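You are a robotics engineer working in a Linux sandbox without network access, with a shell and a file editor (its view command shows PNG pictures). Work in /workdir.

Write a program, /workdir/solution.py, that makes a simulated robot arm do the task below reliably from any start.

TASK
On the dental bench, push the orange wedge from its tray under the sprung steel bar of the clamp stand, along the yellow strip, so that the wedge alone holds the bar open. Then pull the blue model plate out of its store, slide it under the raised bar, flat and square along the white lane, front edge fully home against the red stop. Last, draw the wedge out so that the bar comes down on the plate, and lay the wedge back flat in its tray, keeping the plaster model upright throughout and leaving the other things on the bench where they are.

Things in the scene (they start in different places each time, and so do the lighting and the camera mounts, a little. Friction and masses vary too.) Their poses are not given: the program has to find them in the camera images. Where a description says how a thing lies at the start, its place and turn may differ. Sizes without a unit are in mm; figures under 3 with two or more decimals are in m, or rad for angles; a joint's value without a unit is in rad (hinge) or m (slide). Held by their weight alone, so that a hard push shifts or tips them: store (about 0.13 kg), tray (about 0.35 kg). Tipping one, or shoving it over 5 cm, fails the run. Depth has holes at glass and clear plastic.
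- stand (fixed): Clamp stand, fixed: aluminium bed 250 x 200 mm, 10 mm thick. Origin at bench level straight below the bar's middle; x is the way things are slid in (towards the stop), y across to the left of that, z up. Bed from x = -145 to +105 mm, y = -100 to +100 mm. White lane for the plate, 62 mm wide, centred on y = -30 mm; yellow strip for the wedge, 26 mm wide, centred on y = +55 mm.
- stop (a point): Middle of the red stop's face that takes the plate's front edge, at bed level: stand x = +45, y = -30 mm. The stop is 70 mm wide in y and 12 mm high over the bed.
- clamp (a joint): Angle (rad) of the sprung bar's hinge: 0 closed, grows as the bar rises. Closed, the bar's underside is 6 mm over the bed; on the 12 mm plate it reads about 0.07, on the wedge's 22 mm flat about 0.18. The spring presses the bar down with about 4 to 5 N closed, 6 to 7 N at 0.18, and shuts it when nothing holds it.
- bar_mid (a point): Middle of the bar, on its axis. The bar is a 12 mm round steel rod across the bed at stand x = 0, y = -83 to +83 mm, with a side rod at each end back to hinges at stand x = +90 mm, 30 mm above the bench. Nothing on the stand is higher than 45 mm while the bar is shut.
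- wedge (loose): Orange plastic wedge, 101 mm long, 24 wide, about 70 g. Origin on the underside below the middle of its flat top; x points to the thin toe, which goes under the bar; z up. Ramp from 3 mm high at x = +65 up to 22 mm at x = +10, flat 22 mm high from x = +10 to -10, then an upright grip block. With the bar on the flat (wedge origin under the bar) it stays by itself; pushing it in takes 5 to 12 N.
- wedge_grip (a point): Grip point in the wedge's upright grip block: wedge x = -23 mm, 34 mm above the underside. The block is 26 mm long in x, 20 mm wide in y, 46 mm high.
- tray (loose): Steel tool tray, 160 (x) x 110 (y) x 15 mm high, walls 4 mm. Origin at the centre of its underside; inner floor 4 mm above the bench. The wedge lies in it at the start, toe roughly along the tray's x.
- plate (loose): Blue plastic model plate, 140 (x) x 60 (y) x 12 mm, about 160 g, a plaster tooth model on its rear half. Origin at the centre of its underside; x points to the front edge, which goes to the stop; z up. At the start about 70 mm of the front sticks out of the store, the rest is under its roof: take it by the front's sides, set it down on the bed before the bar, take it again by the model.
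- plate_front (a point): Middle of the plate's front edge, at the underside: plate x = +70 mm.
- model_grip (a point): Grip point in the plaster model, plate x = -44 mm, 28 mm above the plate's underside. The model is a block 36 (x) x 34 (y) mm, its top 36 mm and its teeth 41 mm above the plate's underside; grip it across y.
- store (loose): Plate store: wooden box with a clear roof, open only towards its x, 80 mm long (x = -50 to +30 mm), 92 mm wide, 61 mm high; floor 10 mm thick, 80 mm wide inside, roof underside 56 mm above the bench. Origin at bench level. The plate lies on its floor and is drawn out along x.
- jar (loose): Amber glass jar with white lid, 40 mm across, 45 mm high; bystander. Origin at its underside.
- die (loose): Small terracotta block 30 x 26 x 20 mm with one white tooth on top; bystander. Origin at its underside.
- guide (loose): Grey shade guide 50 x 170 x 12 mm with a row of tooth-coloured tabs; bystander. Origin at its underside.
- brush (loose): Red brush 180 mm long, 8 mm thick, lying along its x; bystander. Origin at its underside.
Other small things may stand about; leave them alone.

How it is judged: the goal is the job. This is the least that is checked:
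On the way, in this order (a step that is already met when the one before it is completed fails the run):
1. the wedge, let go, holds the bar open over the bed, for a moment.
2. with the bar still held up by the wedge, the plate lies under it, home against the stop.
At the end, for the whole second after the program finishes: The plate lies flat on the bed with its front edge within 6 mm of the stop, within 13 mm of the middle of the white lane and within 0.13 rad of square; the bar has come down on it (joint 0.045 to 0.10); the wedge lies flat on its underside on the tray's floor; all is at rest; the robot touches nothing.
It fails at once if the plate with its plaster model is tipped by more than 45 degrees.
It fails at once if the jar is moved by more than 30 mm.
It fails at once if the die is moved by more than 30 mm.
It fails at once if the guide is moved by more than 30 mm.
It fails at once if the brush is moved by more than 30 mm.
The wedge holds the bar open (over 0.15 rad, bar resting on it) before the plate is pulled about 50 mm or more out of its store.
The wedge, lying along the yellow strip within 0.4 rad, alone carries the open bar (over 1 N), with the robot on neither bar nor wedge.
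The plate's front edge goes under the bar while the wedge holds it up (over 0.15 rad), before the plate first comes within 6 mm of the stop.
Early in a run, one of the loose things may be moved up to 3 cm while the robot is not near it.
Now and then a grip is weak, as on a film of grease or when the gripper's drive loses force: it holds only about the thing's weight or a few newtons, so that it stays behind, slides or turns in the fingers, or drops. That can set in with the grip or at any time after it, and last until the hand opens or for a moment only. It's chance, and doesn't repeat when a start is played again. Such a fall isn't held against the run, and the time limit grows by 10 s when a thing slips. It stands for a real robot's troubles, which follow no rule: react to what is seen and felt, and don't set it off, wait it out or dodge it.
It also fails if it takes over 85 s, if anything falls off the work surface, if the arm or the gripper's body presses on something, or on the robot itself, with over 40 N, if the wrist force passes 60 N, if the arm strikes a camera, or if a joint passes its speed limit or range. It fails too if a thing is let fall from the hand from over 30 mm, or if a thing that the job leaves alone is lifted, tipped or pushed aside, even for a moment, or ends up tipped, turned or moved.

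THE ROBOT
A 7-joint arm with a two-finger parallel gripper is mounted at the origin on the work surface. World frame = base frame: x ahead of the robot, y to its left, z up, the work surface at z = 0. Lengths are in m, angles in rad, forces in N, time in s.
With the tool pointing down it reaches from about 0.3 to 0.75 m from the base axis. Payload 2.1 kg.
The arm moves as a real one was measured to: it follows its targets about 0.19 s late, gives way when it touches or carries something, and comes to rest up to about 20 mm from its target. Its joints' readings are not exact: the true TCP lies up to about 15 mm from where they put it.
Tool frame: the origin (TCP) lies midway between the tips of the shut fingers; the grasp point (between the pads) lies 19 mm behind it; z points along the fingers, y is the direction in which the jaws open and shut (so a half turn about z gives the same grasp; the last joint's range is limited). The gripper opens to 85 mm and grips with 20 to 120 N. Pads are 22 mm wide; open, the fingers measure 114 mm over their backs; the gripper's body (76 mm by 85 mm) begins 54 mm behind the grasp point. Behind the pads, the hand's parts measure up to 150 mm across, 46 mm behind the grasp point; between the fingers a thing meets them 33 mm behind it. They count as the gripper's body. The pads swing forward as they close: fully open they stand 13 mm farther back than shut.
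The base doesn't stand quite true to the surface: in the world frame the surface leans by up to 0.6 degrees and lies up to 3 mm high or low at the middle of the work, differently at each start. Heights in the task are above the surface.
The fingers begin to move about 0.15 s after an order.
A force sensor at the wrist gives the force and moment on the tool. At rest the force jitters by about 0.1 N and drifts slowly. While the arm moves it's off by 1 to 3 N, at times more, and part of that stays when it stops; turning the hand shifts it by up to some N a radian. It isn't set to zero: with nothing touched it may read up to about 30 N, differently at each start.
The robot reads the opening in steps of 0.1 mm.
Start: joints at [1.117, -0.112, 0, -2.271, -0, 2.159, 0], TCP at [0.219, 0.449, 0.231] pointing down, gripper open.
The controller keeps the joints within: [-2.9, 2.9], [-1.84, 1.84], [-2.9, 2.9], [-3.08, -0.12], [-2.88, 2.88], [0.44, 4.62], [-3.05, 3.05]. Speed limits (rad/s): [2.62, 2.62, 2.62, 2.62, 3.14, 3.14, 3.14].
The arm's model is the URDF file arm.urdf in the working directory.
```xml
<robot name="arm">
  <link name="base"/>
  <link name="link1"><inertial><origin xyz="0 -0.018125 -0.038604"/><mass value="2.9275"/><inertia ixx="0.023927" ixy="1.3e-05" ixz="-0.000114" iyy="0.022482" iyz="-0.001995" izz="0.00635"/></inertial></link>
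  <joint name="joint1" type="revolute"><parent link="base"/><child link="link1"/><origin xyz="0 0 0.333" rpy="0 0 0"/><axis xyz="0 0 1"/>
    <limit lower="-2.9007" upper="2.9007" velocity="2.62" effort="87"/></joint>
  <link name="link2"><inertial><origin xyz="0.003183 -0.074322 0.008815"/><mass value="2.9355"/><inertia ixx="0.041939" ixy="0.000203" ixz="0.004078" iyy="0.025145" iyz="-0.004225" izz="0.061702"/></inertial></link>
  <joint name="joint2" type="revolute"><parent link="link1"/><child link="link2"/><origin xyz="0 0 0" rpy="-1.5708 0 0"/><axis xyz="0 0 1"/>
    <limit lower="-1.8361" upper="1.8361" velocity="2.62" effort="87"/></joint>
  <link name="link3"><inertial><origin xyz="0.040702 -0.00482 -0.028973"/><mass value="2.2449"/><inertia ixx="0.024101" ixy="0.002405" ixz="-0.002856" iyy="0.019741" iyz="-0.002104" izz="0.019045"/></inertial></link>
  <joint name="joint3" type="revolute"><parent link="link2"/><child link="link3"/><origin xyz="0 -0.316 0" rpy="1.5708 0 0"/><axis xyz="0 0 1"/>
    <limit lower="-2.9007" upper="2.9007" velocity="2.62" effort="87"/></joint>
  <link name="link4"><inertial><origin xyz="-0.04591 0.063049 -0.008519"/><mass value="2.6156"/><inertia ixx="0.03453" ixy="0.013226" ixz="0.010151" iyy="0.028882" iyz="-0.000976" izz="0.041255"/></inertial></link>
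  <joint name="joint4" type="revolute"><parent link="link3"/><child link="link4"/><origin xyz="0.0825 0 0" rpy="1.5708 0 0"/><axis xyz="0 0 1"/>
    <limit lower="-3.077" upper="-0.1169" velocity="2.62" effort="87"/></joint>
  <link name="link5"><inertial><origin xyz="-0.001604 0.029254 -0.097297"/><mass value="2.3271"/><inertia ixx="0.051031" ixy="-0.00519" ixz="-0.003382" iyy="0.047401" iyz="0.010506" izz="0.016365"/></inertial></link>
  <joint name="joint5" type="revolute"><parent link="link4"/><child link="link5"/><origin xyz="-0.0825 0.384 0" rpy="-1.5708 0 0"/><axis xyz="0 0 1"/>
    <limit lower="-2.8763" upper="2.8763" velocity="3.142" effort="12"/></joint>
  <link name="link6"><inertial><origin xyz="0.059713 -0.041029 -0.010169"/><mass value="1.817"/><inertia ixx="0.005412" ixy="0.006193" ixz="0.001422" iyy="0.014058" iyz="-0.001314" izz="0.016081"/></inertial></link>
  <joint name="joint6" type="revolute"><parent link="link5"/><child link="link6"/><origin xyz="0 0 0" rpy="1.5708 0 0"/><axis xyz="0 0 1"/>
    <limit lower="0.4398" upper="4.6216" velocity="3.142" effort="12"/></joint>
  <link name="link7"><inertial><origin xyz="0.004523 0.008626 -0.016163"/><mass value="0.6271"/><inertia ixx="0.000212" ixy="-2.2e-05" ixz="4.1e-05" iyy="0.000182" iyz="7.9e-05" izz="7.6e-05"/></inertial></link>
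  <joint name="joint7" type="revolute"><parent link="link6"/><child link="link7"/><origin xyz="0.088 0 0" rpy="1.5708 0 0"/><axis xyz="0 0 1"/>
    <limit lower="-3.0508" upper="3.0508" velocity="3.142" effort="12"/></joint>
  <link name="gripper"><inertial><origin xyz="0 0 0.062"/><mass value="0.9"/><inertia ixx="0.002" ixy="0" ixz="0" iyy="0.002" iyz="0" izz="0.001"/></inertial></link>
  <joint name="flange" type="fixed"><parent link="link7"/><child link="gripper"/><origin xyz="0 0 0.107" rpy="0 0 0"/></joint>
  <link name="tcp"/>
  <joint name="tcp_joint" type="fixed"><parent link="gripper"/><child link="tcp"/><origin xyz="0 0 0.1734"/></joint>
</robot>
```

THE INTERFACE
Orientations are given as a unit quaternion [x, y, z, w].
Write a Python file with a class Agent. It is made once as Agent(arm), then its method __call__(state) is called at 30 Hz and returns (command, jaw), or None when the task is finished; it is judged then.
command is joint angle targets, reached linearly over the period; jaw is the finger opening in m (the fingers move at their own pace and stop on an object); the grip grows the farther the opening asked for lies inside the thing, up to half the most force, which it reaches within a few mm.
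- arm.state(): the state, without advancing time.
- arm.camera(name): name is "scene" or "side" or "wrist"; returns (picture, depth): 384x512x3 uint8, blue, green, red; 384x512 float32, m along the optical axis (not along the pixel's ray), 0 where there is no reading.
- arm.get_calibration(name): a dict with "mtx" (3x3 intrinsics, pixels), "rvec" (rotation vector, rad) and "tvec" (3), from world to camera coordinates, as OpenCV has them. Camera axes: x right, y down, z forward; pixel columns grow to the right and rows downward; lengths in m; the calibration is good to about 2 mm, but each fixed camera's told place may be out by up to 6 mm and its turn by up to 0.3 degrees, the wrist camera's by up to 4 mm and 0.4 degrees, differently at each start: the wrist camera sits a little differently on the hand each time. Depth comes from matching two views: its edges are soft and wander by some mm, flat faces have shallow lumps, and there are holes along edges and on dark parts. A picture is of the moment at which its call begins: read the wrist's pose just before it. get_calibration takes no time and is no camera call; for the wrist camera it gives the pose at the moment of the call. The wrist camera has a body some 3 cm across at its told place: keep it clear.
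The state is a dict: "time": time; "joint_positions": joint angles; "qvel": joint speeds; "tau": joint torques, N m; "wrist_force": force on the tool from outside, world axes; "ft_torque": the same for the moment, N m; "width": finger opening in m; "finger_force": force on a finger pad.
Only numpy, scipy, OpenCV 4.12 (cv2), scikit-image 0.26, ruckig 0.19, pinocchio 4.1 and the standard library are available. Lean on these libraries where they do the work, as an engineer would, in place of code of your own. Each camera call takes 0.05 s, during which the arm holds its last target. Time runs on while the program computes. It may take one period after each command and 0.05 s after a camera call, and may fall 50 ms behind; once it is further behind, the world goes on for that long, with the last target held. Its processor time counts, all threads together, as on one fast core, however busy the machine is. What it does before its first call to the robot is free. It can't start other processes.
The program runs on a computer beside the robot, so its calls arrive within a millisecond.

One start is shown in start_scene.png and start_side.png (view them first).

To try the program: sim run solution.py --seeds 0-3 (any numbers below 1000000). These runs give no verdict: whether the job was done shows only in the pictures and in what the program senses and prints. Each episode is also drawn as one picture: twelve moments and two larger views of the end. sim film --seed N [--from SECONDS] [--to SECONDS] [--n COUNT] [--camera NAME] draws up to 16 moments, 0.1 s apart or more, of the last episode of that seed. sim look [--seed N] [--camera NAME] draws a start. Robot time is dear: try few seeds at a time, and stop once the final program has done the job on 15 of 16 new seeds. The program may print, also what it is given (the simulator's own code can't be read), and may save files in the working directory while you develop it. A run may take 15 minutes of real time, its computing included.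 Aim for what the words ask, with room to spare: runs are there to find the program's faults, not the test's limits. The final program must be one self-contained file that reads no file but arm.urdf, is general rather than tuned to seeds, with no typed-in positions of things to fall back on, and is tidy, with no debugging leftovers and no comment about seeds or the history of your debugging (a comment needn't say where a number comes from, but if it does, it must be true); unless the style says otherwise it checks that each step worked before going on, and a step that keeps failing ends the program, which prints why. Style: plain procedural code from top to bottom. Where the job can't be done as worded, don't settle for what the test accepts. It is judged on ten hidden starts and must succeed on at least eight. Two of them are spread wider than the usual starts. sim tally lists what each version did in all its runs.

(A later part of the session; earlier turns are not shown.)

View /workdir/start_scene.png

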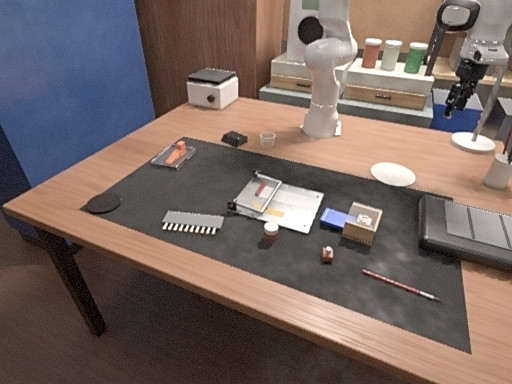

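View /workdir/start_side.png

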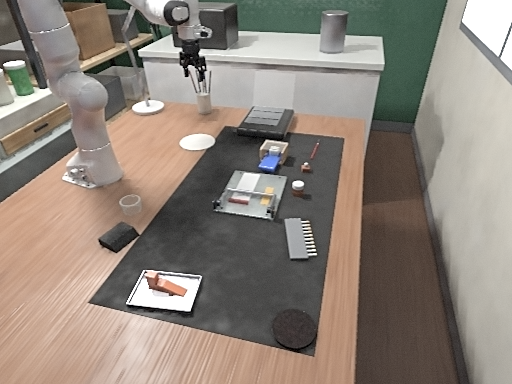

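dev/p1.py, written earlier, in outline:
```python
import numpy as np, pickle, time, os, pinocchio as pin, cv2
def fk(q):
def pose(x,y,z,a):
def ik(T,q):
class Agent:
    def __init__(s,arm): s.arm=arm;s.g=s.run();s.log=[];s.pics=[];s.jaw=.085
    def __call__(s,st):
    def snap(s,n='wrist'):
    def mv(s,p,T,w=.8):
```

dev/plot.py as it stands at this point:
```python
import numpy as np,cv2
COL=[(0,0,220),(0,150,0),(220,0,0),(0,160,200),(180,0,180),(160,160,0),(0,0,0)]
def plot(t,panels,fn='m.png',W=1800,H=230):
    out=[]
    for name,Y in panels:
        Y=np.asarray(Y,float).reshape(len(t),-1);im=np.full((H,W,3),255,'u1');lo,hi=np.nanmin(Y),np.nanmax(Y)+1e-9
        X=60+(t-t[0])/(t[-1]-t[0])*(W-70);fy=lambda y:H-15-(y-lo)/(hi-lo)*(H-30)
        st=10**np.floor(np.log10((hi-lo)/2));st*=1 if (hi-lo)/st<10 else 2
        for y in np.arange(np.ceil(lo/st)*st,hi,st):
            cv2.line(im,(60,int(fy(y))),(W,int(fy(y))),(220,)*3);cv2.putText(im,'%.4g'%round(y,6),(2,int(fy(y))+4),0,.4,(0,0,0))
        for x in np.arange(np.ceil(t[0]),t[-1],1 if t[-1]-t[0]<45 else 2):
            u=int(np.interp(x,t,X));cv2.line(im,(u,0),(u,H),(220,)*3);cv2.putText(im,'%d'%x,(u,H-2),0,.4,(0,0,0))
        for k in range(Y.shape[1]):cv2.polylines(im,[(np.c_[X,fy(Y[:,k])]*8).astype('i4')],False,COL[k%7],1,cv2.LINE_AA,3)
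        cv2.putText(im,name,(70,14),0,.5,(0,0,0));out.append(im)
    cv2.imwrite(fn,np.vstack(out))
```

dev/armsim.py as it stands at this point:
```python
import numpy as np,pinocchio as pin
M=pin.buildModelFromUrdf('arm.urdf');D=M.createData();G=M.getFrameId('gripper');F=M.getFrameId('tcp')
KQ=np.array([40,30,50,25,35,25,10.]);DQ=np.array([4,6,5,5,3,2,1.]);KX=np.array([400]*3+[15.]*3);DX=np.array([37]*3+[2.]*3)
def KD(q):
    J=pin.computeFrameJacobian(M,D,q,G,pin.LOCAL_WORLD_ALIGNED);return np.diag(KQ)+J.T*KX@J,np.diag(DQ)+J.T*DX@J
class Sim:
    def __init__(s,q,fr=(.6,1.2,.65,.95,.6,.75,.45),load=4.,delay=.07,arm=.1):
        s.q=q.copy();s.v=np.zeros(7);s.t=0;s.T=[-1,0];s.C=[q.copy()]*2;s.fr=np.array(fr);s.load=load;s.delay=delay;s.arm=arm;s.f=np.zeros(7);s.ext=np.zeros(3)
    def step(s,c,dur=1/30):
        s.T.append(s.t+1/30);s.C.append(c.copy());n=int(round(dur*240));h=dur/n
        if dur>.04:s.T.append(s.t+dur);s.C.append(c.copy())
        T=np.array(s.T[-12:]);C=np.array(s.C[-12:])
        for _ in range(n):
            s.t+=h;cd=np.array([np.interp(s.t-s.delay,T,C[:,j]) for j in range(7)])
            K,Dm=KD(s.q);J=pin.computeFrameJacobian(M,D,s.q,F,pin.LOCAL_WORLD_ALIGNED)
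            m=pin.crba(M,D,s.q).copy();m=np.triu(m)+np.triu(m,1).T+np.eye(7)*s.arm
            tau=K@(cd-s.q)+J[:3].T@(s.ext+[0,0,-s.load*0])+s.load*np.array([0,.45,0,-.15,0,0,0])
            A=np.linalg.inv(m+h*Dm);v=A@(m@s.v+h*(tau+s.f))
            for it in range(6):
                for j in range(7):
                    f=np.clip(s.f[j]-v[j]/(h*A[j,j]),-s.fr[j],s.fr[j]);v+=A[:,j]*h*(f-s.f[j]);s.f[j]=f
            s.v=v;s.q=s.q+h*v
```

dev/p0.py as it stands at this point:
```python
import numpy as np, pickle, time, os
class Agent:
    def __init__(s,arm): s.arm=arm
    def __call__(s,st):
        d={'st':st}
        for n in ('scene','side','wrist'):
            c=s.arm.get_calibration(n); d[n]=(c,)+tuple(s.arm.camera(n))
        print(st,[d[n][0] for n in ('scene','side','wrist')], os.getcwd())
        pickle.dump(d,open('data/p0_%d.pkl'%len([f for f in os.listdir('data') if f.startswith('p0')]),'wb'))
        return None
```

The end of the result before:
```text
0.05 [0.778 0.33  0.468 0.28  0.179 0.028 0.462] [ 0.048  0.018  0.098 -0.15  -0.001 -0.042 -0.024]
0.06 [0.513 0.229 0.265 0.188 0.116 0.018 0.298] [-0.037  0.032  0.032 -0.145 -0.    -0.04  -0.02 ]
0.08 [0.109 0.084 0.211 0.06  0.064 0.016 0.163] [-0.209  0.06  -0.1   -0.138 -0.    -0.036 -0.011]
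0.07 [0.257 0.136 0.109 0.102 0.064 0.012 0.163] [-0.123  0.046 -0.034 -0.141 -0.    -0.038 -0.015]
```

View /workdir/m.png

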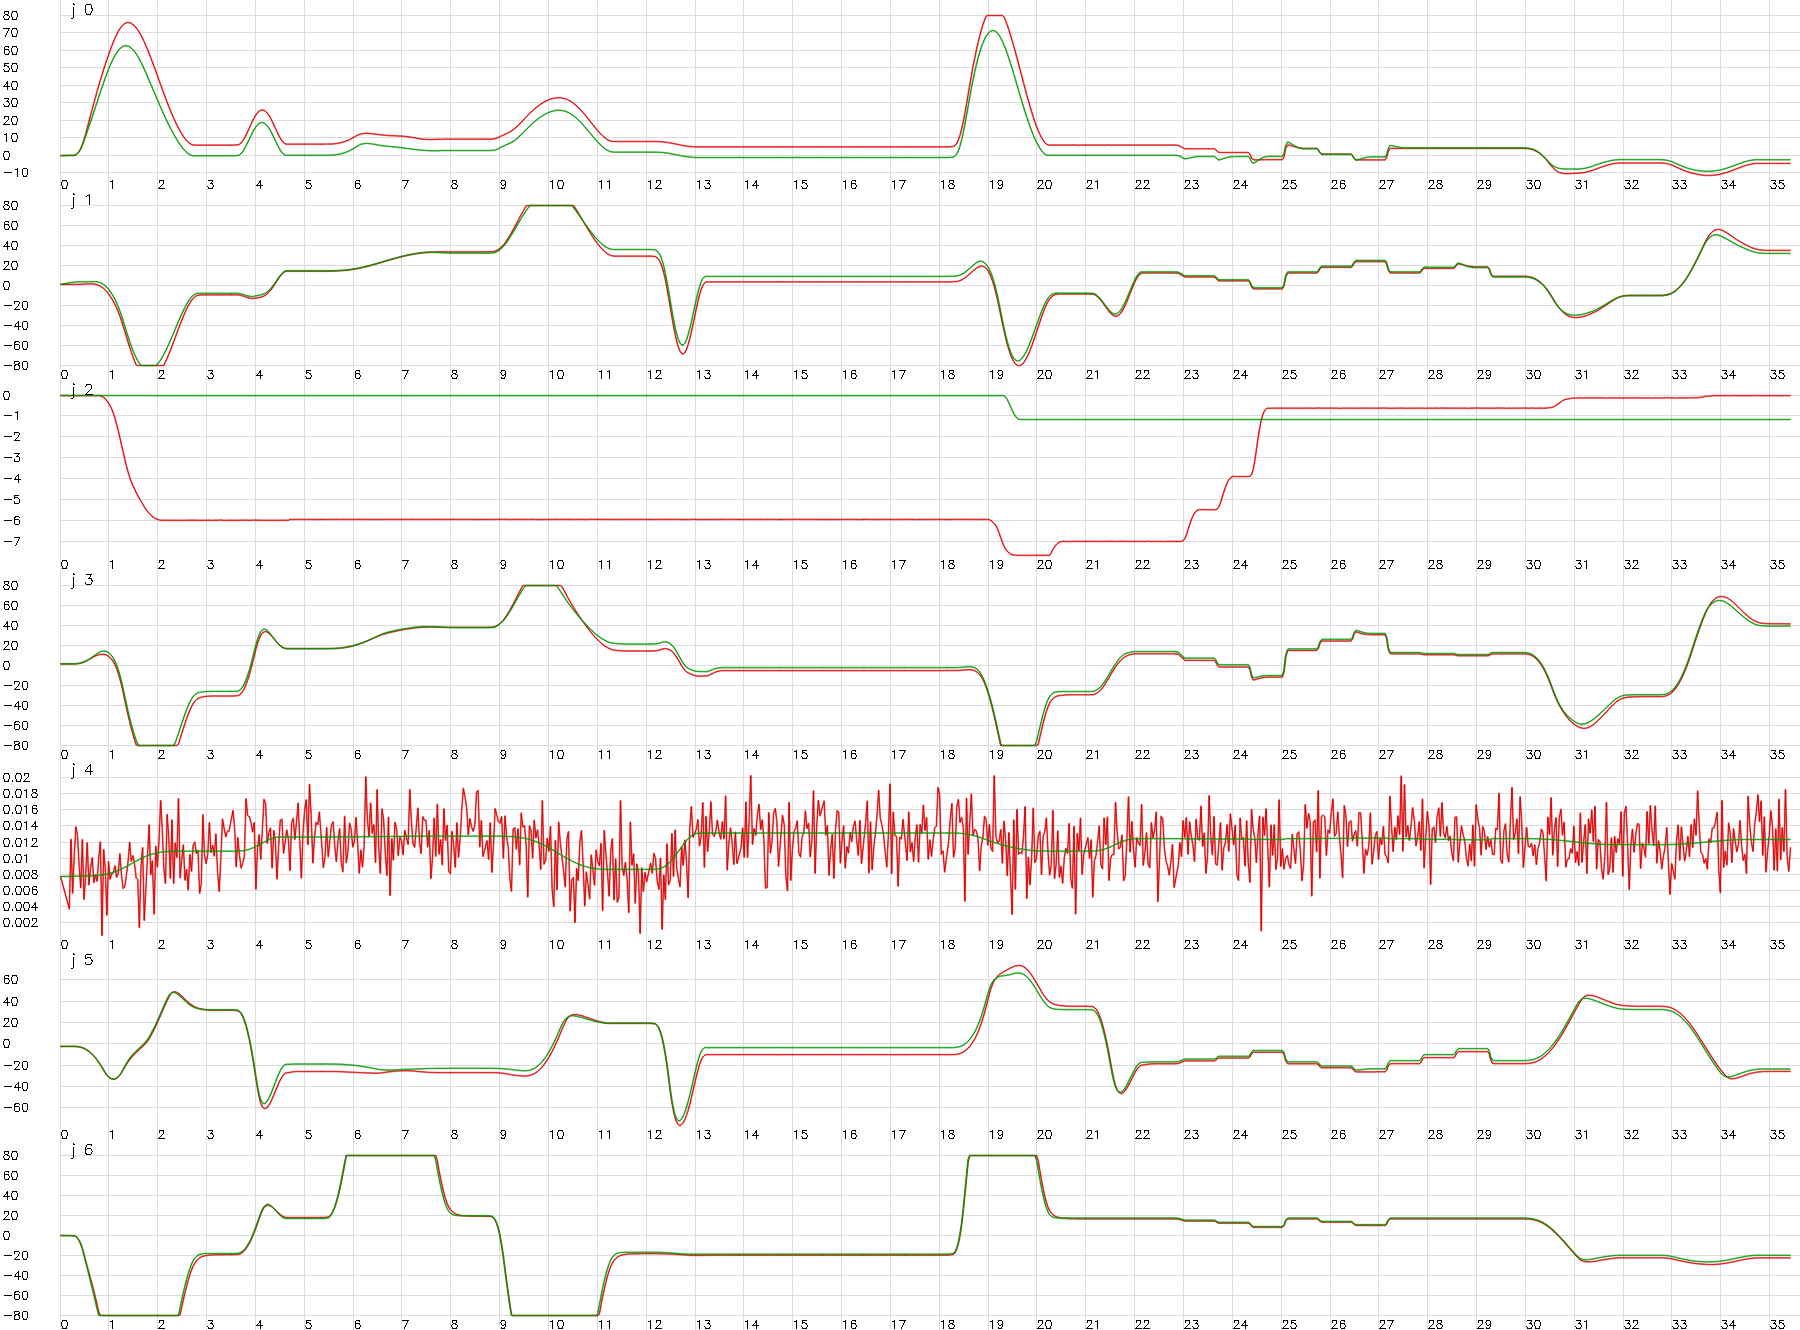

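```bash
cd /workdir; cat > dev/a6.py <<'E'
import sys;sys.path.insert(0,'dev');from p1 import *
from scipy.optimize import least_squares
np.set_printoptions(precision=4,suppress=True,linewidth=200)
log,pics=pickle.load(open('data/p1_0.pkl','rb'))
obs=[];out=[]
for idx,(n,st,c,im,dp) in enumerate(pics[2:]):
    C=np.eye(4);C[:3,:3]=cv2.Rodrigues(c['rvec'])[0];C[:3,3]=c['tvec'];C=np.linalg.inv(C)
    v,u=np.mgrid[:384,:512];K=c['mtx']
    Pc=np.dstack([(u-K[0,2])/K[0,0]*dp,(v-K[1,2])/K[1,1]*dp,dp]);P=Pc@C[:3,:3].T+C[:3,3]
    m=(dp>0)&(abs(P[...,2])<.05)
    Q=P[m];k=np.ones(len(Q),bool)
    for t in [.002]*10:
        A=np.c_[Q[:,:2],np.ones(len(Q))];p=np.linalg.lstsq(A[k],Q[k,2],rcond=None)[0];r=Q[:,2]-A@p;k=r<t
    X=np.linalg.inv(fk(st['joint_positions']))@C
    S=Pc[m][k];mu=S.mean(0);nn=np.linalg.svd((S-mu)[::20],full_matrices=False)[2][2];nn*=-np.sign(nn[2])
    if idx not in(6,7,8,9,10):obs.append((st['joint_positions'],mu,nn))
    if idx in(0,7,9):
        T=Pc[(dp>0)&(dp<.2)]@X[:3,:3].T+X[:3,3]
        for a,b in((1,2),(0,2)):
            I=np.full((500,640,3),255,'u1')
            for g in range(-60,61,10):
                cv2.line(I,(320+g*5,0),(320+g*5,500),(200,200,200) if g else (0,0,255));cv2.line(I,(0,400+g*5),(640,400+g*5),(200,200,200) if g else (0,0,255))
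            uu=(T[:,a]*5000+320).astype(int).clip(0,639);vv=(T[:,b]*5000+400).astype(int).clip(0,499);I[vv,uu]=0;out.append(I)
        out.append(cv2.resize(np.clip(im[230:355,176:336]*2.,0,255).astype('u1') if idx else np.clip(im[230:355,20:180]*2.,0,255).astype('u1'),(640,500)))
cv2.imwrite('m.png',np.vstack([np.hstack(out[i:i+3]) for i in (0,3,6)]))
def res(x):
    r=[]
    for q,mu,nn in obs:
        C=fk(q+x[:7])@X@pin.exp6(x[7:13]).homogeneous;p=C[:3,:3]@mu+C[:3,3];n=C[:3,:3]@nn
        r+=[(p[2]-x[13]*(p[0]-.5)-x[14]*p[1]-x[15])/.0003,(n[0]+x[13])/.001,(n[1]+x[14])/.001]
    return np.r_[r,x/np.r_[[.01]*7,[.002]*3,[.004]*3,.006,.006,.002]]
s=least_squares(res,np.zeros(16));print(s.x,s.fun[:-16].reshape(-1,3))
E
python3 dev/a6.py
```

View /workdir/m.png

```text
[ 0.0001  0.0082  0.0084 -0.005   0.0244 -0.0034 -0.0025 -0.0003 -0.0004  0.0016  0.0012  0.0058  0.0016  0.0014  0.0056  0.0017] [[-0.0431 -0.2135 -0.1587]
 [-0.5026 -0.2862 -0.2225]
 [-0.235  -0.0915  0.1171]
 [ 0.2258 -0.8857 -0.3446]
 [ 0.0223  0.1093 -0.1613]
 [ 0.4499  0.429   0.5377]
 [-0.197   0.1444 -0.4203]
 [ 0.4053  0.619  -0.3105]]
```

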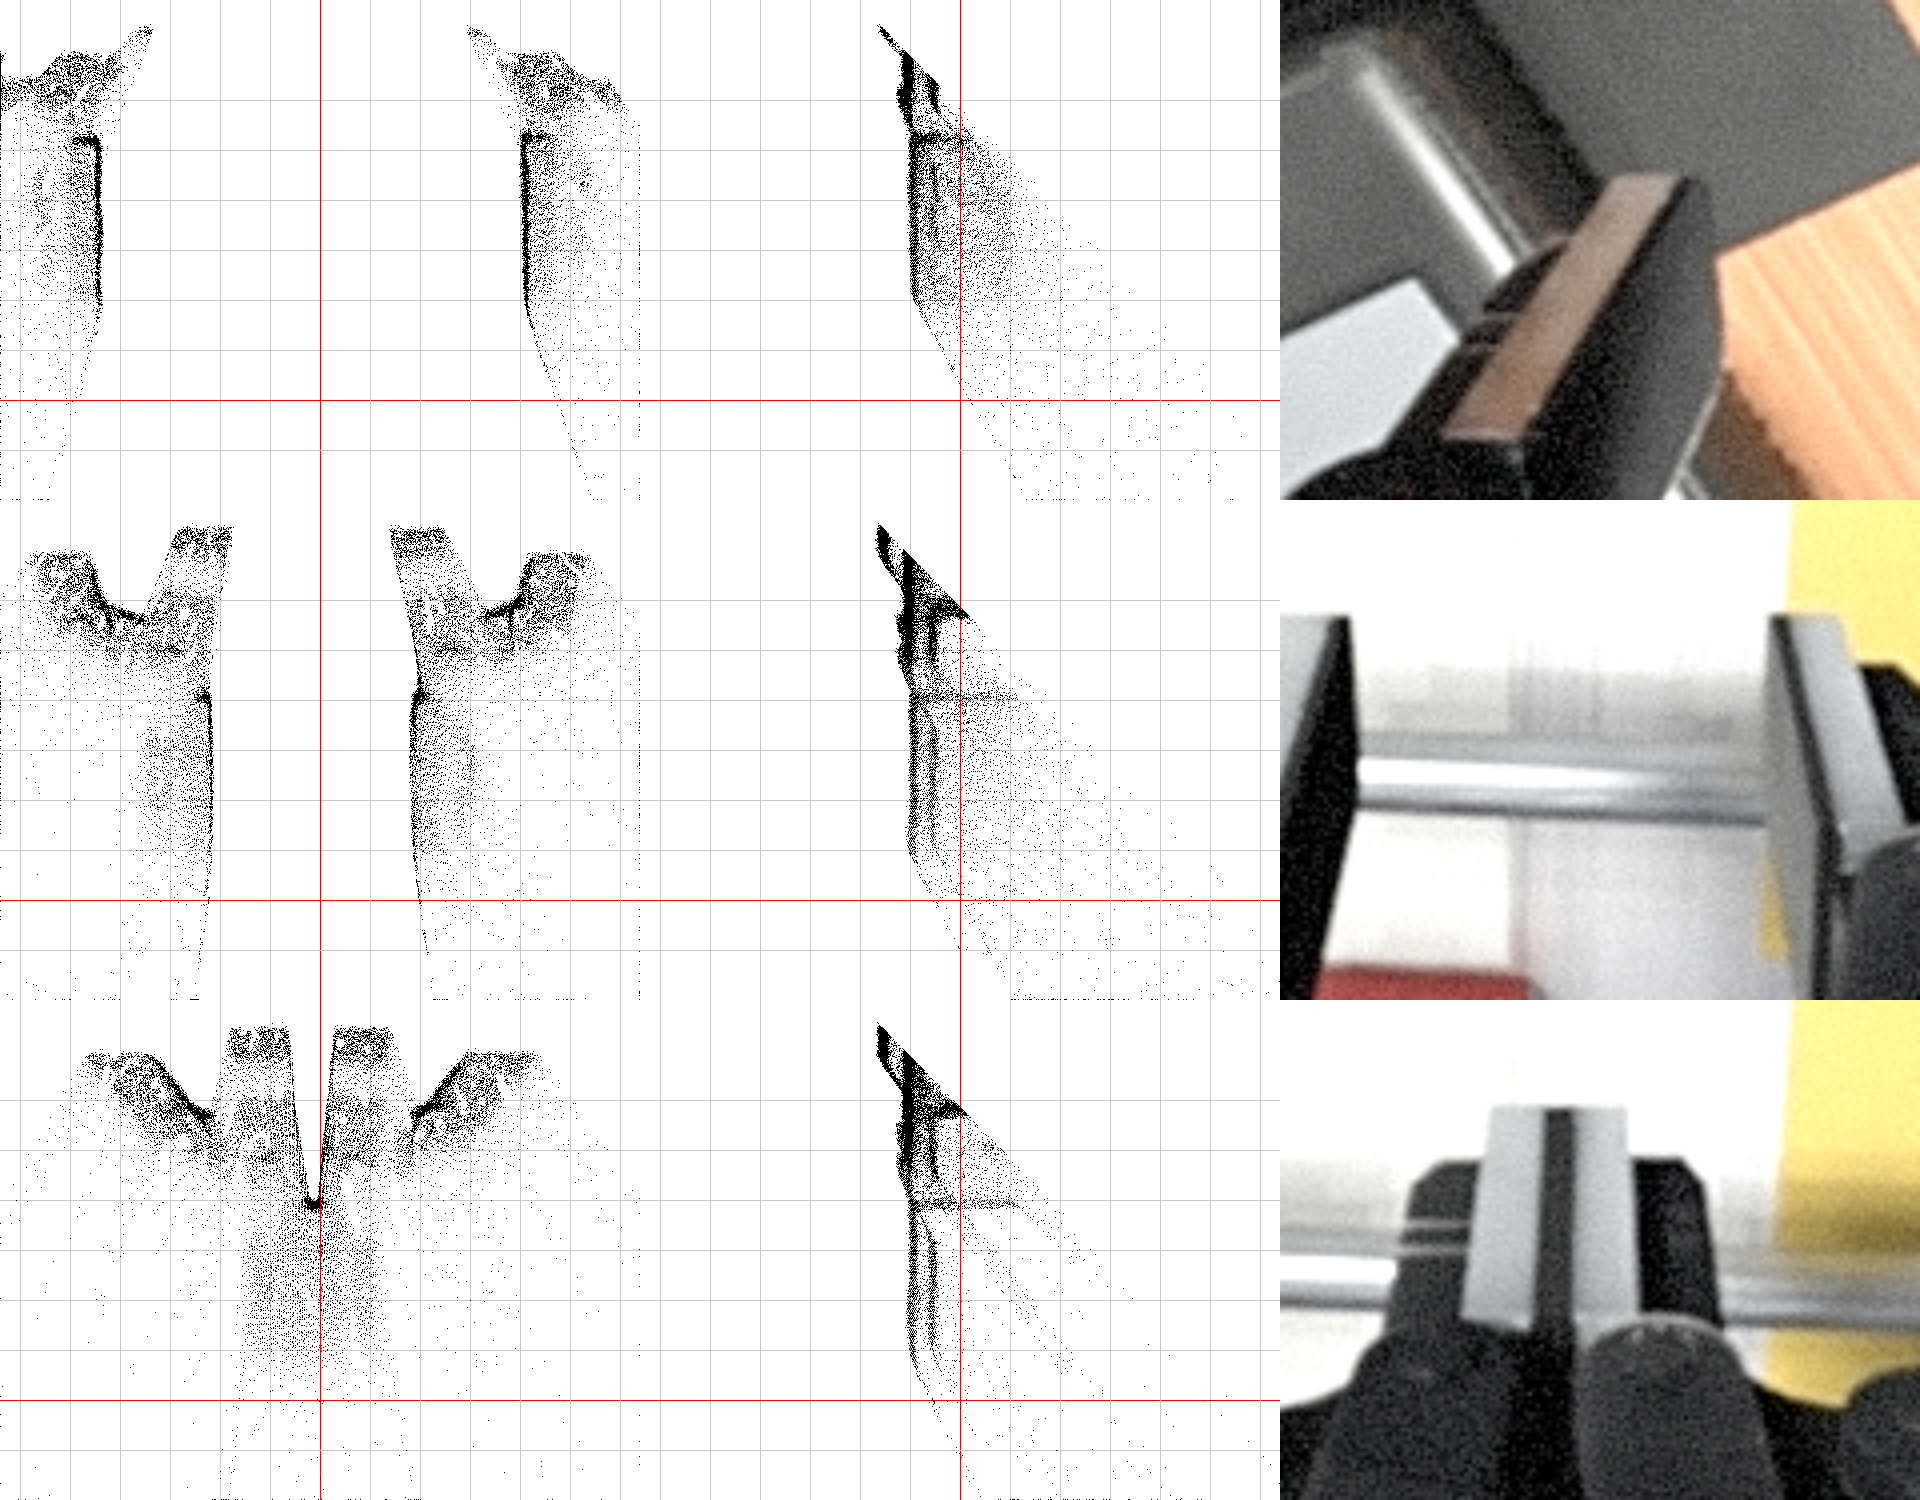

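```bash
cd /workdir; cat > dev/tune.py <<'E'
import sys;sys.path.insert(0,'dev');from p1 import *;from plot import plot;import armsim as A
from ruckig import Ruckig,InputParameter,OutputParameter,Result,Synchronization
from multiprocessing import Pool
np.set_printoptions(precision=2,suppress=True,linewidth=200)
FR=np.array([.6,1.2,.55,.95,.6,.75,.45]);DT=1/30
PATH=[([.45,-.42,.13,-.2],.5,.4),([.46,-.41,.06,-.1],.25,0.),([.46,-.41,.022,-.1],.1,.7),([.46,-.41,.08,-.1],.2,0),([.55,.04,.08,-1.8],.5,0.1),([.55,.04,.028,-1.8],.1,.4),([.53,-.04,.028,-1.8],.05,.6),([.53,-.04,.14,-1.8],.3,0),([.62,.15,.1,-1.7],.5,.4),([.63,.2,.008,-1.75],.15,.8),([.63,.2,.0105,-1.75],.02,.3),([.615,.11,.0105,-1.75],.07,.4)]
def ref():
    q=np.array([1.117,-.112,0,-2.271,0,2.159,0]);o=Ruckig(4,DT);i=InputParameter(4);out=OutputParameter(4);i.current_position=[.219,.449,.231,1.117];i.synchronization=Synchronization.Phase
    Q=[];W=[]
    for p,v,w in PATH:
        i.target_position=p;i.max_velocity=[v]*3+[1.6];i.max_acceleration=[min(1.2,5*v)]*3+[4];i.max_jerk=[6]*3+[20]
        while True:
            r=o.update(i,out);out.pass_to_input(i);q=ik(pose(*out.new_position),q);Q.append(q);W.append(v<=.15)
            if r!=Result.Working:break
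        for _ in range(int(w*30)):Q.append(q);W.append(v<=.15)
    return np.array(Q),np.array(W)
Q,W=ref()
def run(ki,kp,ff,lam,v0,kd=0,fs=1,load=3.5,delay=.077,mode=0,full=False):
    S=A.Sim(Q[0],FR*fs,load,delay);I=np.zeros(7);H=[Q[0]]*6;E=[];R=[]
    for k in range(len(Q)):
        H=H[1:]+[Q[k]];v=(H[-1]-H[-2])/DT;a=(H[-1]-2*H[-2]+H[-3])/DT**2;v=v+a*DT/2
        due=.7*H[-4]+.3*H[-5];e=due-S.q;ev=(H[-4]-H[-5])/DT-S.v
        K,Dm=A.KD(Q[k]);m=pin.crba(M,D,Q[k]).copy();m=np.triu(m)+np.triu(m,1).T+.1*np.eye(7)
        J=pin.computeFrameJacobian(M,D,Q[k],F,pin.LOCAL_WORLD_ALIGNED)
        Ki=[K,np.diag(A.KQ)+J.T*A.KX@J][mode]
        I+=ki*DT*Ki@e
        c=Q[k]+kp*e+kd*ev+np.linalg.solve(K,Dm@v+m@a+ff*FR*np.tanh((v+lam*e)/v0)+I)
        x=fk(S.q);y=fk(due);E.append((x-y)[:3,3]*1e3);R.append(pin.log3(x[:3,:3]@y[:3,:3].T)*1e3);S.step(c)
    E=np.array(E);R=np.array(R)
    if full:return E,R
    return np.sqrt((E[W]**2).sum(1).mean()),abs(E[W]).max(),np.sqrt((R[W]**2).sum(1).mean())
def ev(p):
    return p,np.array([run(*p[:6],fs=f,load=l,delay=d,mode=p[6]) for f,l,d in((1,3.5,.077),(.7,-2,.09),(1.35,5,.065))])
if __name__=='__main__':
    import itertools
    ps=list(itertools.product((1.5,3),(0,.4),(.6,.85),(1.,3),(.01,.03),(0,),(0,1)))
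    r=Pool(4).map(ev,ps);r.sort(key=lambda x:x[1][:,0].mean())
    for p,x in r[:14]+r[-2:]:print(p,x.ravel())
    p=r[0][0];E,R=run(*p[:6],mode=p[6],full=True);E2,R2=run(*p[:6],mode=p[6],fs=.7,load=-2,delay=.09,full=True);plot(np.arange(len(E))*DT,[('E',E),('R',R),('W',W),('E',E2),('R',R2)])
E
time OMP_NUM_THREADS=1 python3 dev/tune.py
```

View /workdir/m.png

```text
(1.5, 0.4, 0.85, 1.0, 0.01, 0, 1) [1.23 4.31 3.01 1.63 4.86 3.17 2.34 6.75 7.15]
(1.5, 0.4, 0.85, 3, 0.01, 0, 1) [1.32 4.37 2.31 1.77 5.6  2.05 2.15 6.7  6.29]
(1.5, 0.4, 0.85, 1.0, 0.01, 0, 0) [1.22 4.35 3.01 1.64 4.79 3.17 2.38 6.81 7.49]
(1.5, 0.4, 0.85, 3, 0.01, 0, 0) [1.29 4.3  2.27 1.76 5.59 2.09 2.2  6.64 6.57]
(1.5, 0, 0.85, 3, 0.01, 0, 0) [1.27 3.62 2.96 1.42 5.1  1.99 2.6  7.23 8.06]
(1.5, 0, 0.85, 3, 0.01, 0, 1) [1.39 3.8  3.24 1.43 5.18 1.97 2.59 6.96 7.62]
(1.5, 0, 0.85, 1.0, 0.01, 0, 1) [1.48 3.44 4.18 1.43 4.89 3.96 2.72 6.89 8.35]
(1.5, 0.4, 0.85, 3, 0.03, 0, 1) [1.4  4.28 3.46 1.8  5.33 3.   2.45 6.72 7.5 ]
(1.5, 0.4, 0.85, 3, 0.03, 0, 0) [1.4  4.37 3.51 1.8  5.36 3.08 2.47 6.8  7.77]
(1.5, 0, 0.85, 1.0, 0.01, 0, 0) [1.4  3.67 3.92 1.45 4.74 4.   2.85 6.87 8.98]
(1.5, 0.4, 0.85, 1.0, 0.03, 0, 1) [1.45 3.96 4.43 1.57 4.98 3.12 2.73 6.7  8.56]
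(1.5, 0.4, 0.85, 1.0, 0.03, 0, 0) [1.47 4.3  4.49 1.61 4.9  3.3  2.72 6.8  9.02]
(3, 0, 0.85, 3, 0.01, 0, 1) [1.56 3.92 3.05 1.85 6.   2.68 2.48 8.   6.07]
(1.5, 0, 0.85, 3, 0.03, 0, 1) [1.61 3.37 4.38 1.51 5.26 3.49 2.81 6.85 8.66]
(3, 0, 0.6, 1.0, 0.03, 0, 0) [ 2.29  4.45  6.68  2.12  6.    4.42  3.16  6.75 10.5 ]
(1.5, 0, 0.6, 1.0, 0.03, 0, 0) [ 2.51  5.01  8.16  1.44  4.05  4.46  3.8   7.06 12.25]

real	2m46.409s
user	10m24.194s
sys	0m0.407s
```

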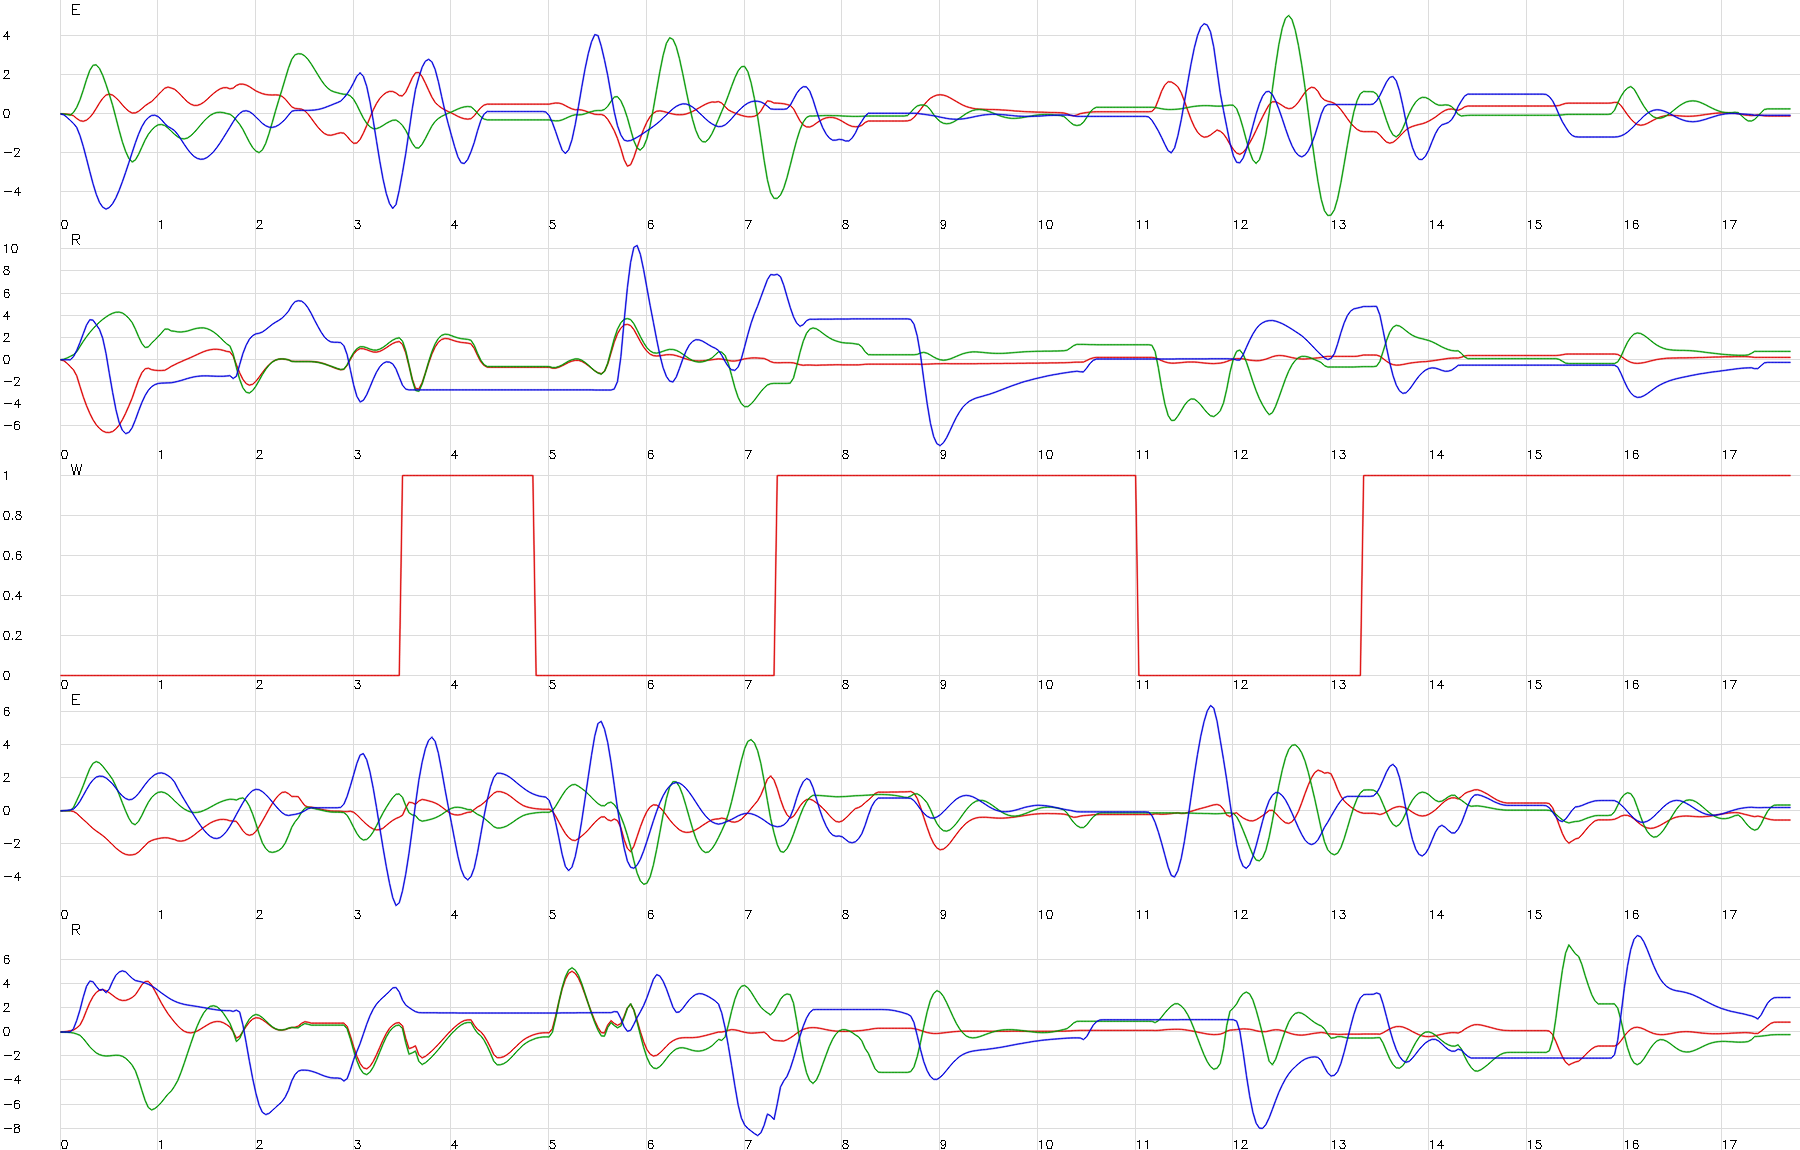

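```bash
cd /workdir; python3 - <<'E'
s=open('dev/tune.py').read()
s=s.replace("v=(H[-1]-H[-2])/DT;","v=(H[-1]-H[-3])/DT/2;").replace(";v=v+a*DT/2","").replace(".7*H[-4]+.3*H[-5]",".7*H[-5]+.3*H[-6]").replace("(H[-4]-H[-5])","(H[-5]-H[-6])").replace("c=Q[k]+","c=H[-2]+")
s=s.replace("itertools.product((1.5,3),(0,.4),(.6,.85),(1.,3),(.01,.03),(0,),(0,1))","itertools.product((1.5,2.5),(0,.4),(.9,),(2,),(.01,),(0,.04,.08),(0,))")
open('dev/tune.py','w').write(s)
E
OMP_NUM_THREADS=1 python3 dev/tune.py
sim run dev/p0.py --seeds 1-8 | grep -c ran
```

View /workdir/m.png

```text
(2.5, 0.4, 0.9, 2, 0.01, 0.08, 0) [0.6  1.54 1.67 1.   2.26 2.4  1.89 3.29 5.3 ]
(2.5, 0.4, 0.9, 2, 0.01, 0.04, 0) [0.63 1.56 1.95 1.03 2.35 2.44 2.   3.96 5.39]
(1.5, 0.4, 0.9, 2, 0.01, 0.08, 0) [0.6  1.   1.59 1.03 2.09 2.62 2.15 3.25 6.11]
(1.5, 0.4, 0.9, 2, 0.01, 0.04, 0) [0.61 1.14 1.86 1.03 2.22 2.5  2.21 3.44 6.14]
(2.5, 0, 0.9, 2, 0.01, 0.08, 0) [0.76 1.74 1.98 1.15 3.27 3.04 2.23 3.83 6.52]
(1.5, 0.4, 0.9, 2, 0.01, 0, 0) [0.74 1.45 2.09 1.09 2.4  2.6  2.33 4.24 6.23]
(2.5, 0.4, 0.9, 2, 0.01, 0, 0) [0.84 2.2  2.02 1.16 2.65 2.57 2.18 4.97 5.65]
(2.5, 0, 0.9, 2, 0.01, 0.04, 0) [0.84 2.18 2.44 1.17 3.31 3.02 2.36 4.13 6.62]
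(1.5, 0, 0.9, 2, 0.01, 0.08, 0) [0.77 1.45 2.09 1.18 2.91 3.17 2.54 4.05 7.61]
(1.5, 0, 0.9, 2, 0.01, 0.04, 0) [0.79 1.61 2.5  1.2  3.12 3.19 2.59 3.88 7.64]
(2.5, 0, 0.9, 2, 0.01, 0, 0) [0.97 2.65 2.64 1.26 3.34 3.19 2.62 4.99 7.13]
(1.5, 0, 0.9, 2, 0.01, 0, 0) [0.91 2.01 2.65 1.24 3.34 3.12 2.73 4.67 7.76]
(2.5, 0, 0.9, 2, 0.01, 0, 0) [0.97 2.65 2.64 1.26 3.34 3.19 2.62 4.99 7.13]
(1.5, 0, 0.9, 2, 0.01, 0, 0) [0.91 2.01 2.65 1.24 3.34 3.12 2.73 4.67 7.76]
8
```

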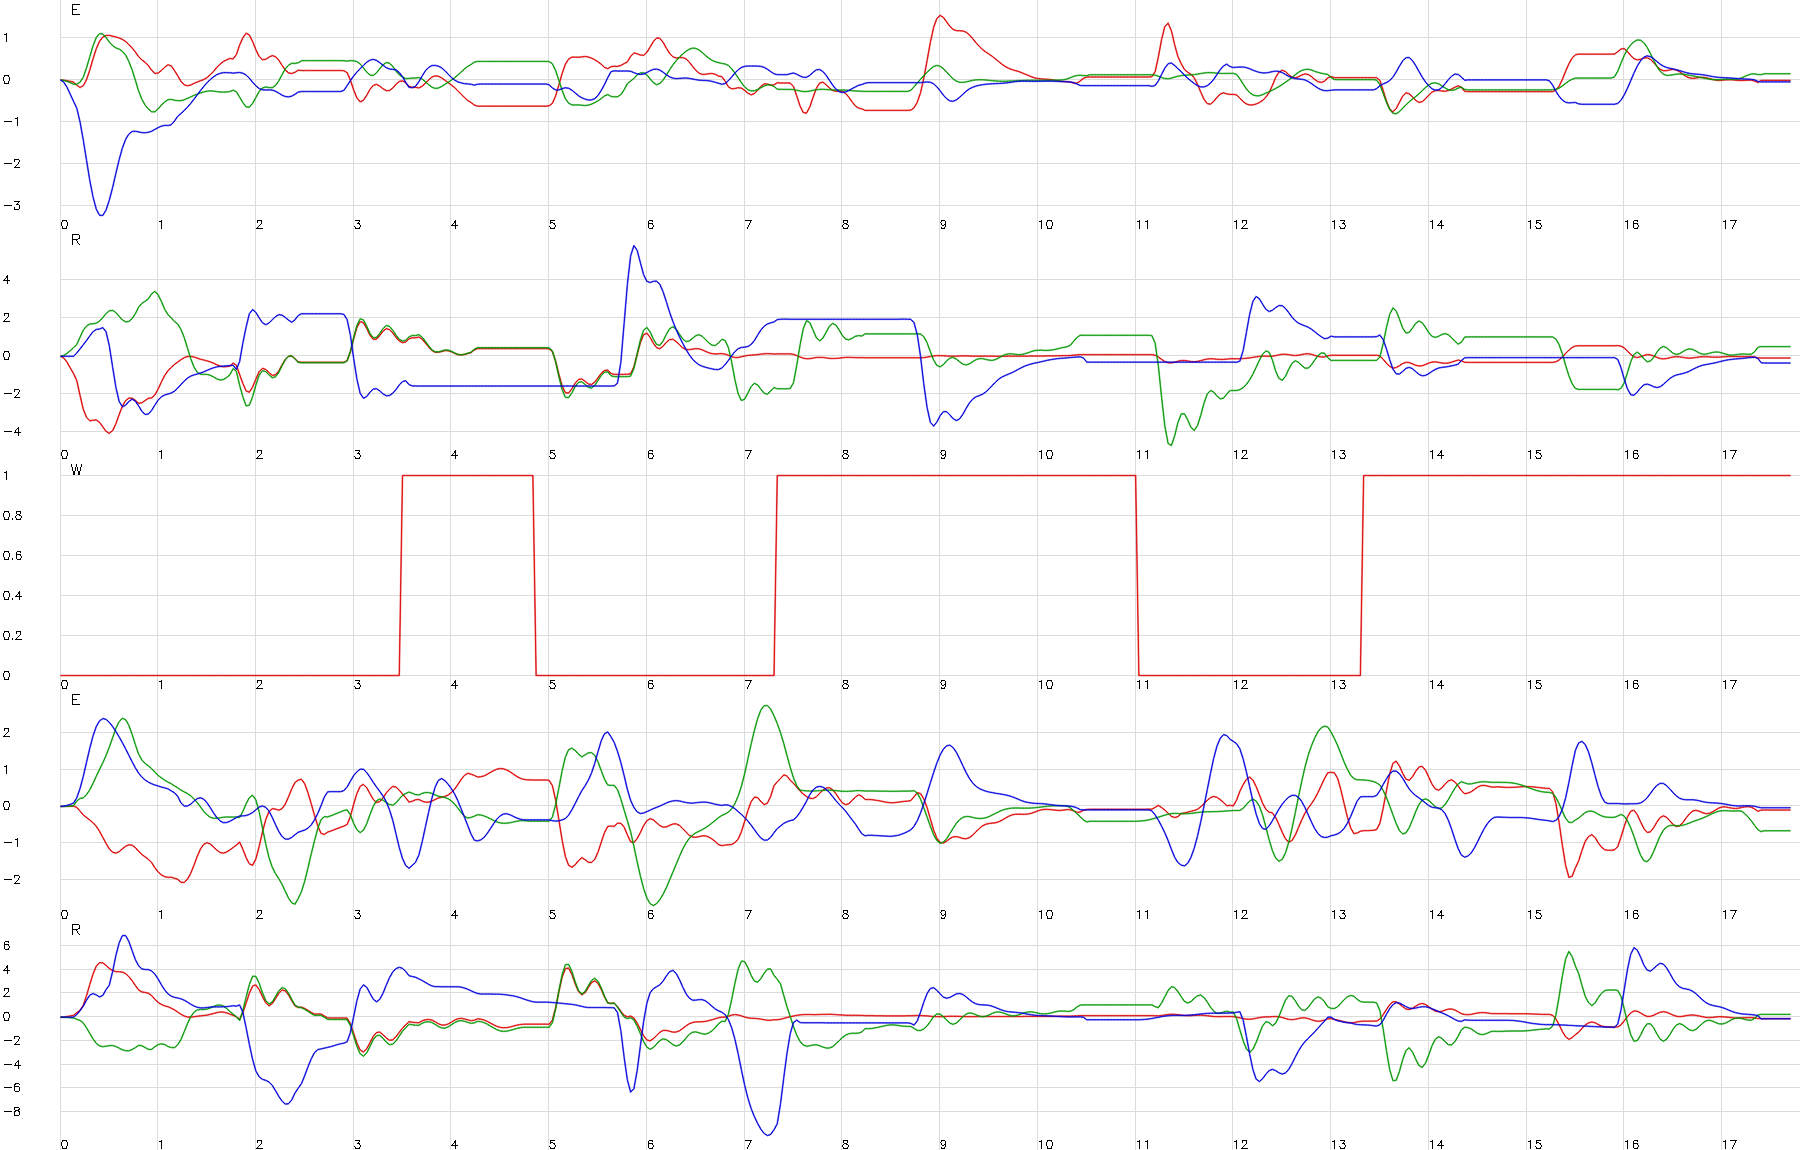

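```bash
cd /workdir; cat > dev/a7.py <<'E'
import sys;sys.path.insert(0,'dev');from p1 import *
np.set_printoptions(precision=2,suppress=True,linewidth=200)
O=[];ims=[]
for i in range(9):
    d=pickle.load(open(f'data/p0_{i}.pkl','rb'));st=d['st'];c,im,dp=d['wrist']
    C=np.eye(4);C[:3,:3]=cv2.Rodrigues(c['rvec'])[0];C[:3,3]=c['tvec'];C=np.linalg.inv(C)
    v,u=np.mgrid[:384,:512];K=c['mtx']
    Pc=np.dstack([(u-K[0,2])/K[0,0]*dp,(v-K[1,2])/K[1,1]*dp,dp]);X=np.linalg.inv(fk(st['joint_positions']))@C
    T=(Pc[(dp>0)&(dp<.2)]@X[:3,:3].T+X[:3,3])*1e3;o=np.zeros(3);w=st['width']*500
    for _ in range(4):
        x,y,z=(T-o).T;mid=(z>-45)&(z<-28);f=mid&(abs(x+1)<6)&(abs(abs(y)-w)<6);e=mid&(abs(x+11)<6)&(abs(abs(y)-w-3.5)<2);t=(abs(z+51)<6)&(abs(x+3)<4)&(abs(abs(y)-w-3)<1.5)
        o+=[np.median(x[e])+11,(np.median(y[f&(y>0)])+np.median(y[f&(y<0)]))/2,np.median(z[t])+51]
    print(X[:3,3]*1e3,o,X[:3,3]*1e3-o,f.sum(),e.sum(),t.sum(),np.std(z[t]).round(2),np.median(y[f&(y>0)]).round(2),K[0,0].round());O.append(o);ims.append(im)
print(np.mean(O,0),np.std(O,0))
cv2.imwrite('m.png',np.vstack([np.hstack(ims[k:k+3]) for k in (0,3,6)]))
E
python3 dev/a7.py
```

View /workdir/m.png

```text
[ -82.61   -5.62 -142.93] [ 1.66 -1.63 -1.82] [ -84.27   -3.99 -141.1 ] 1072 882 55 0.87 42.61 402.0
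[ -82.61   -5.62 -142.93] [ 1.2   2.43 -1.12] [ -83.81   -8.05 -141.8 ] 1036 780 48 0.83 42.6 402.0
[ -82.61   -5.62 -142.93] [-1.06 -0.33  2.96] [ -81.55   -5.29 -145.89] 1268 784 56 0.93 42.81 402.0
[ -82.61   -5.62 -142.92] [ 2.83 -0.63  0.29] [ -85.45   -4.99 -143.22] 1094 781 55 0.84 42.86 402.0
[ -82.61   -5.62 -142.93] [-0.57 -0.31 -1.75] [ -82.04   -5.31 -141.18] 1323 831 78 0.87 42.9 402.0
[ -82.61   -5.62 -142.93] [-3.36 -1.28  1.48] [ -79.25   -4.34 -144.4 ] 1162 774 29 0.7 42.65 402.0
[ -82.61   -5.62 -142.93] [-0.56 -1.56 -3.29] [ -82.05   -4.06 -139.64] 1384 869 65 0.79 42.66 402.0
[ -82.61   -5.62 -142.93] [-0.22  0.96 -1.37] [ -82.39   -6.59 -141.56] 1313 817 103 0.96 42.72 402.0
[ -82.61   -5.62 -142.92] [ 0.66  1.43 -1.01] [ -83.27   -7.05 -141.91] 1202 844 68 0.88 42.79 402.0
[ 0.06 -0.1  -0.63] [1.69 1.34 1.79]
```

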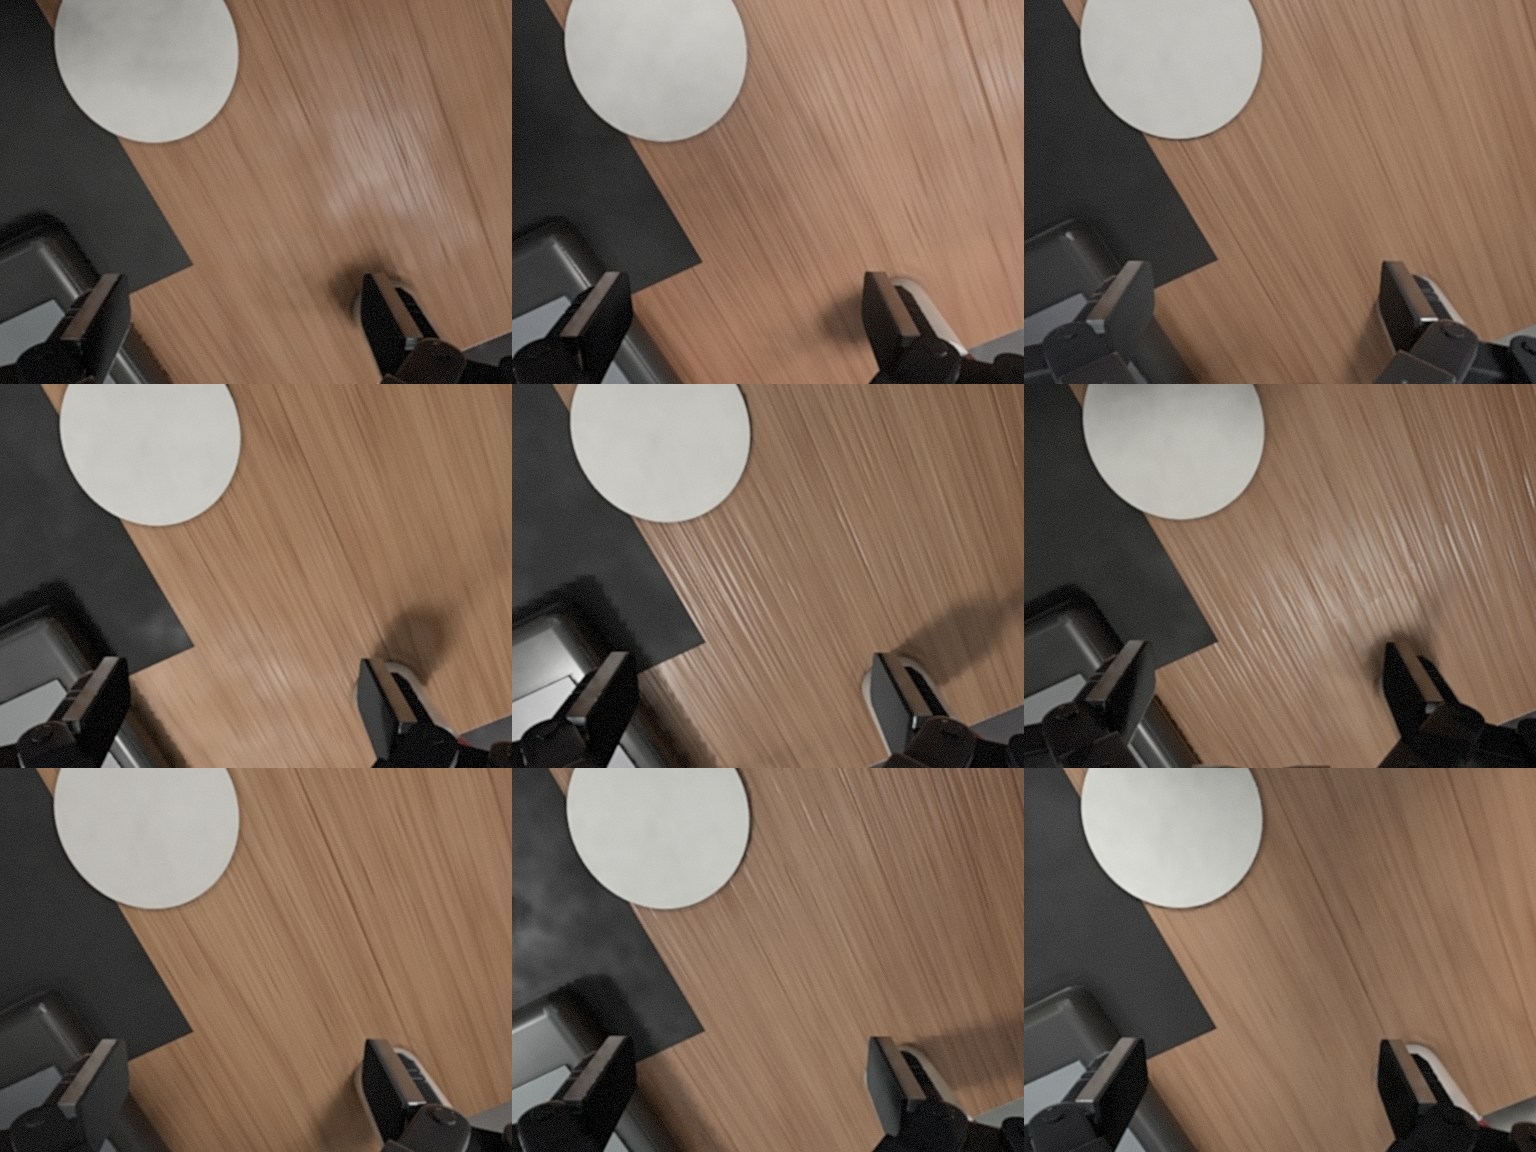

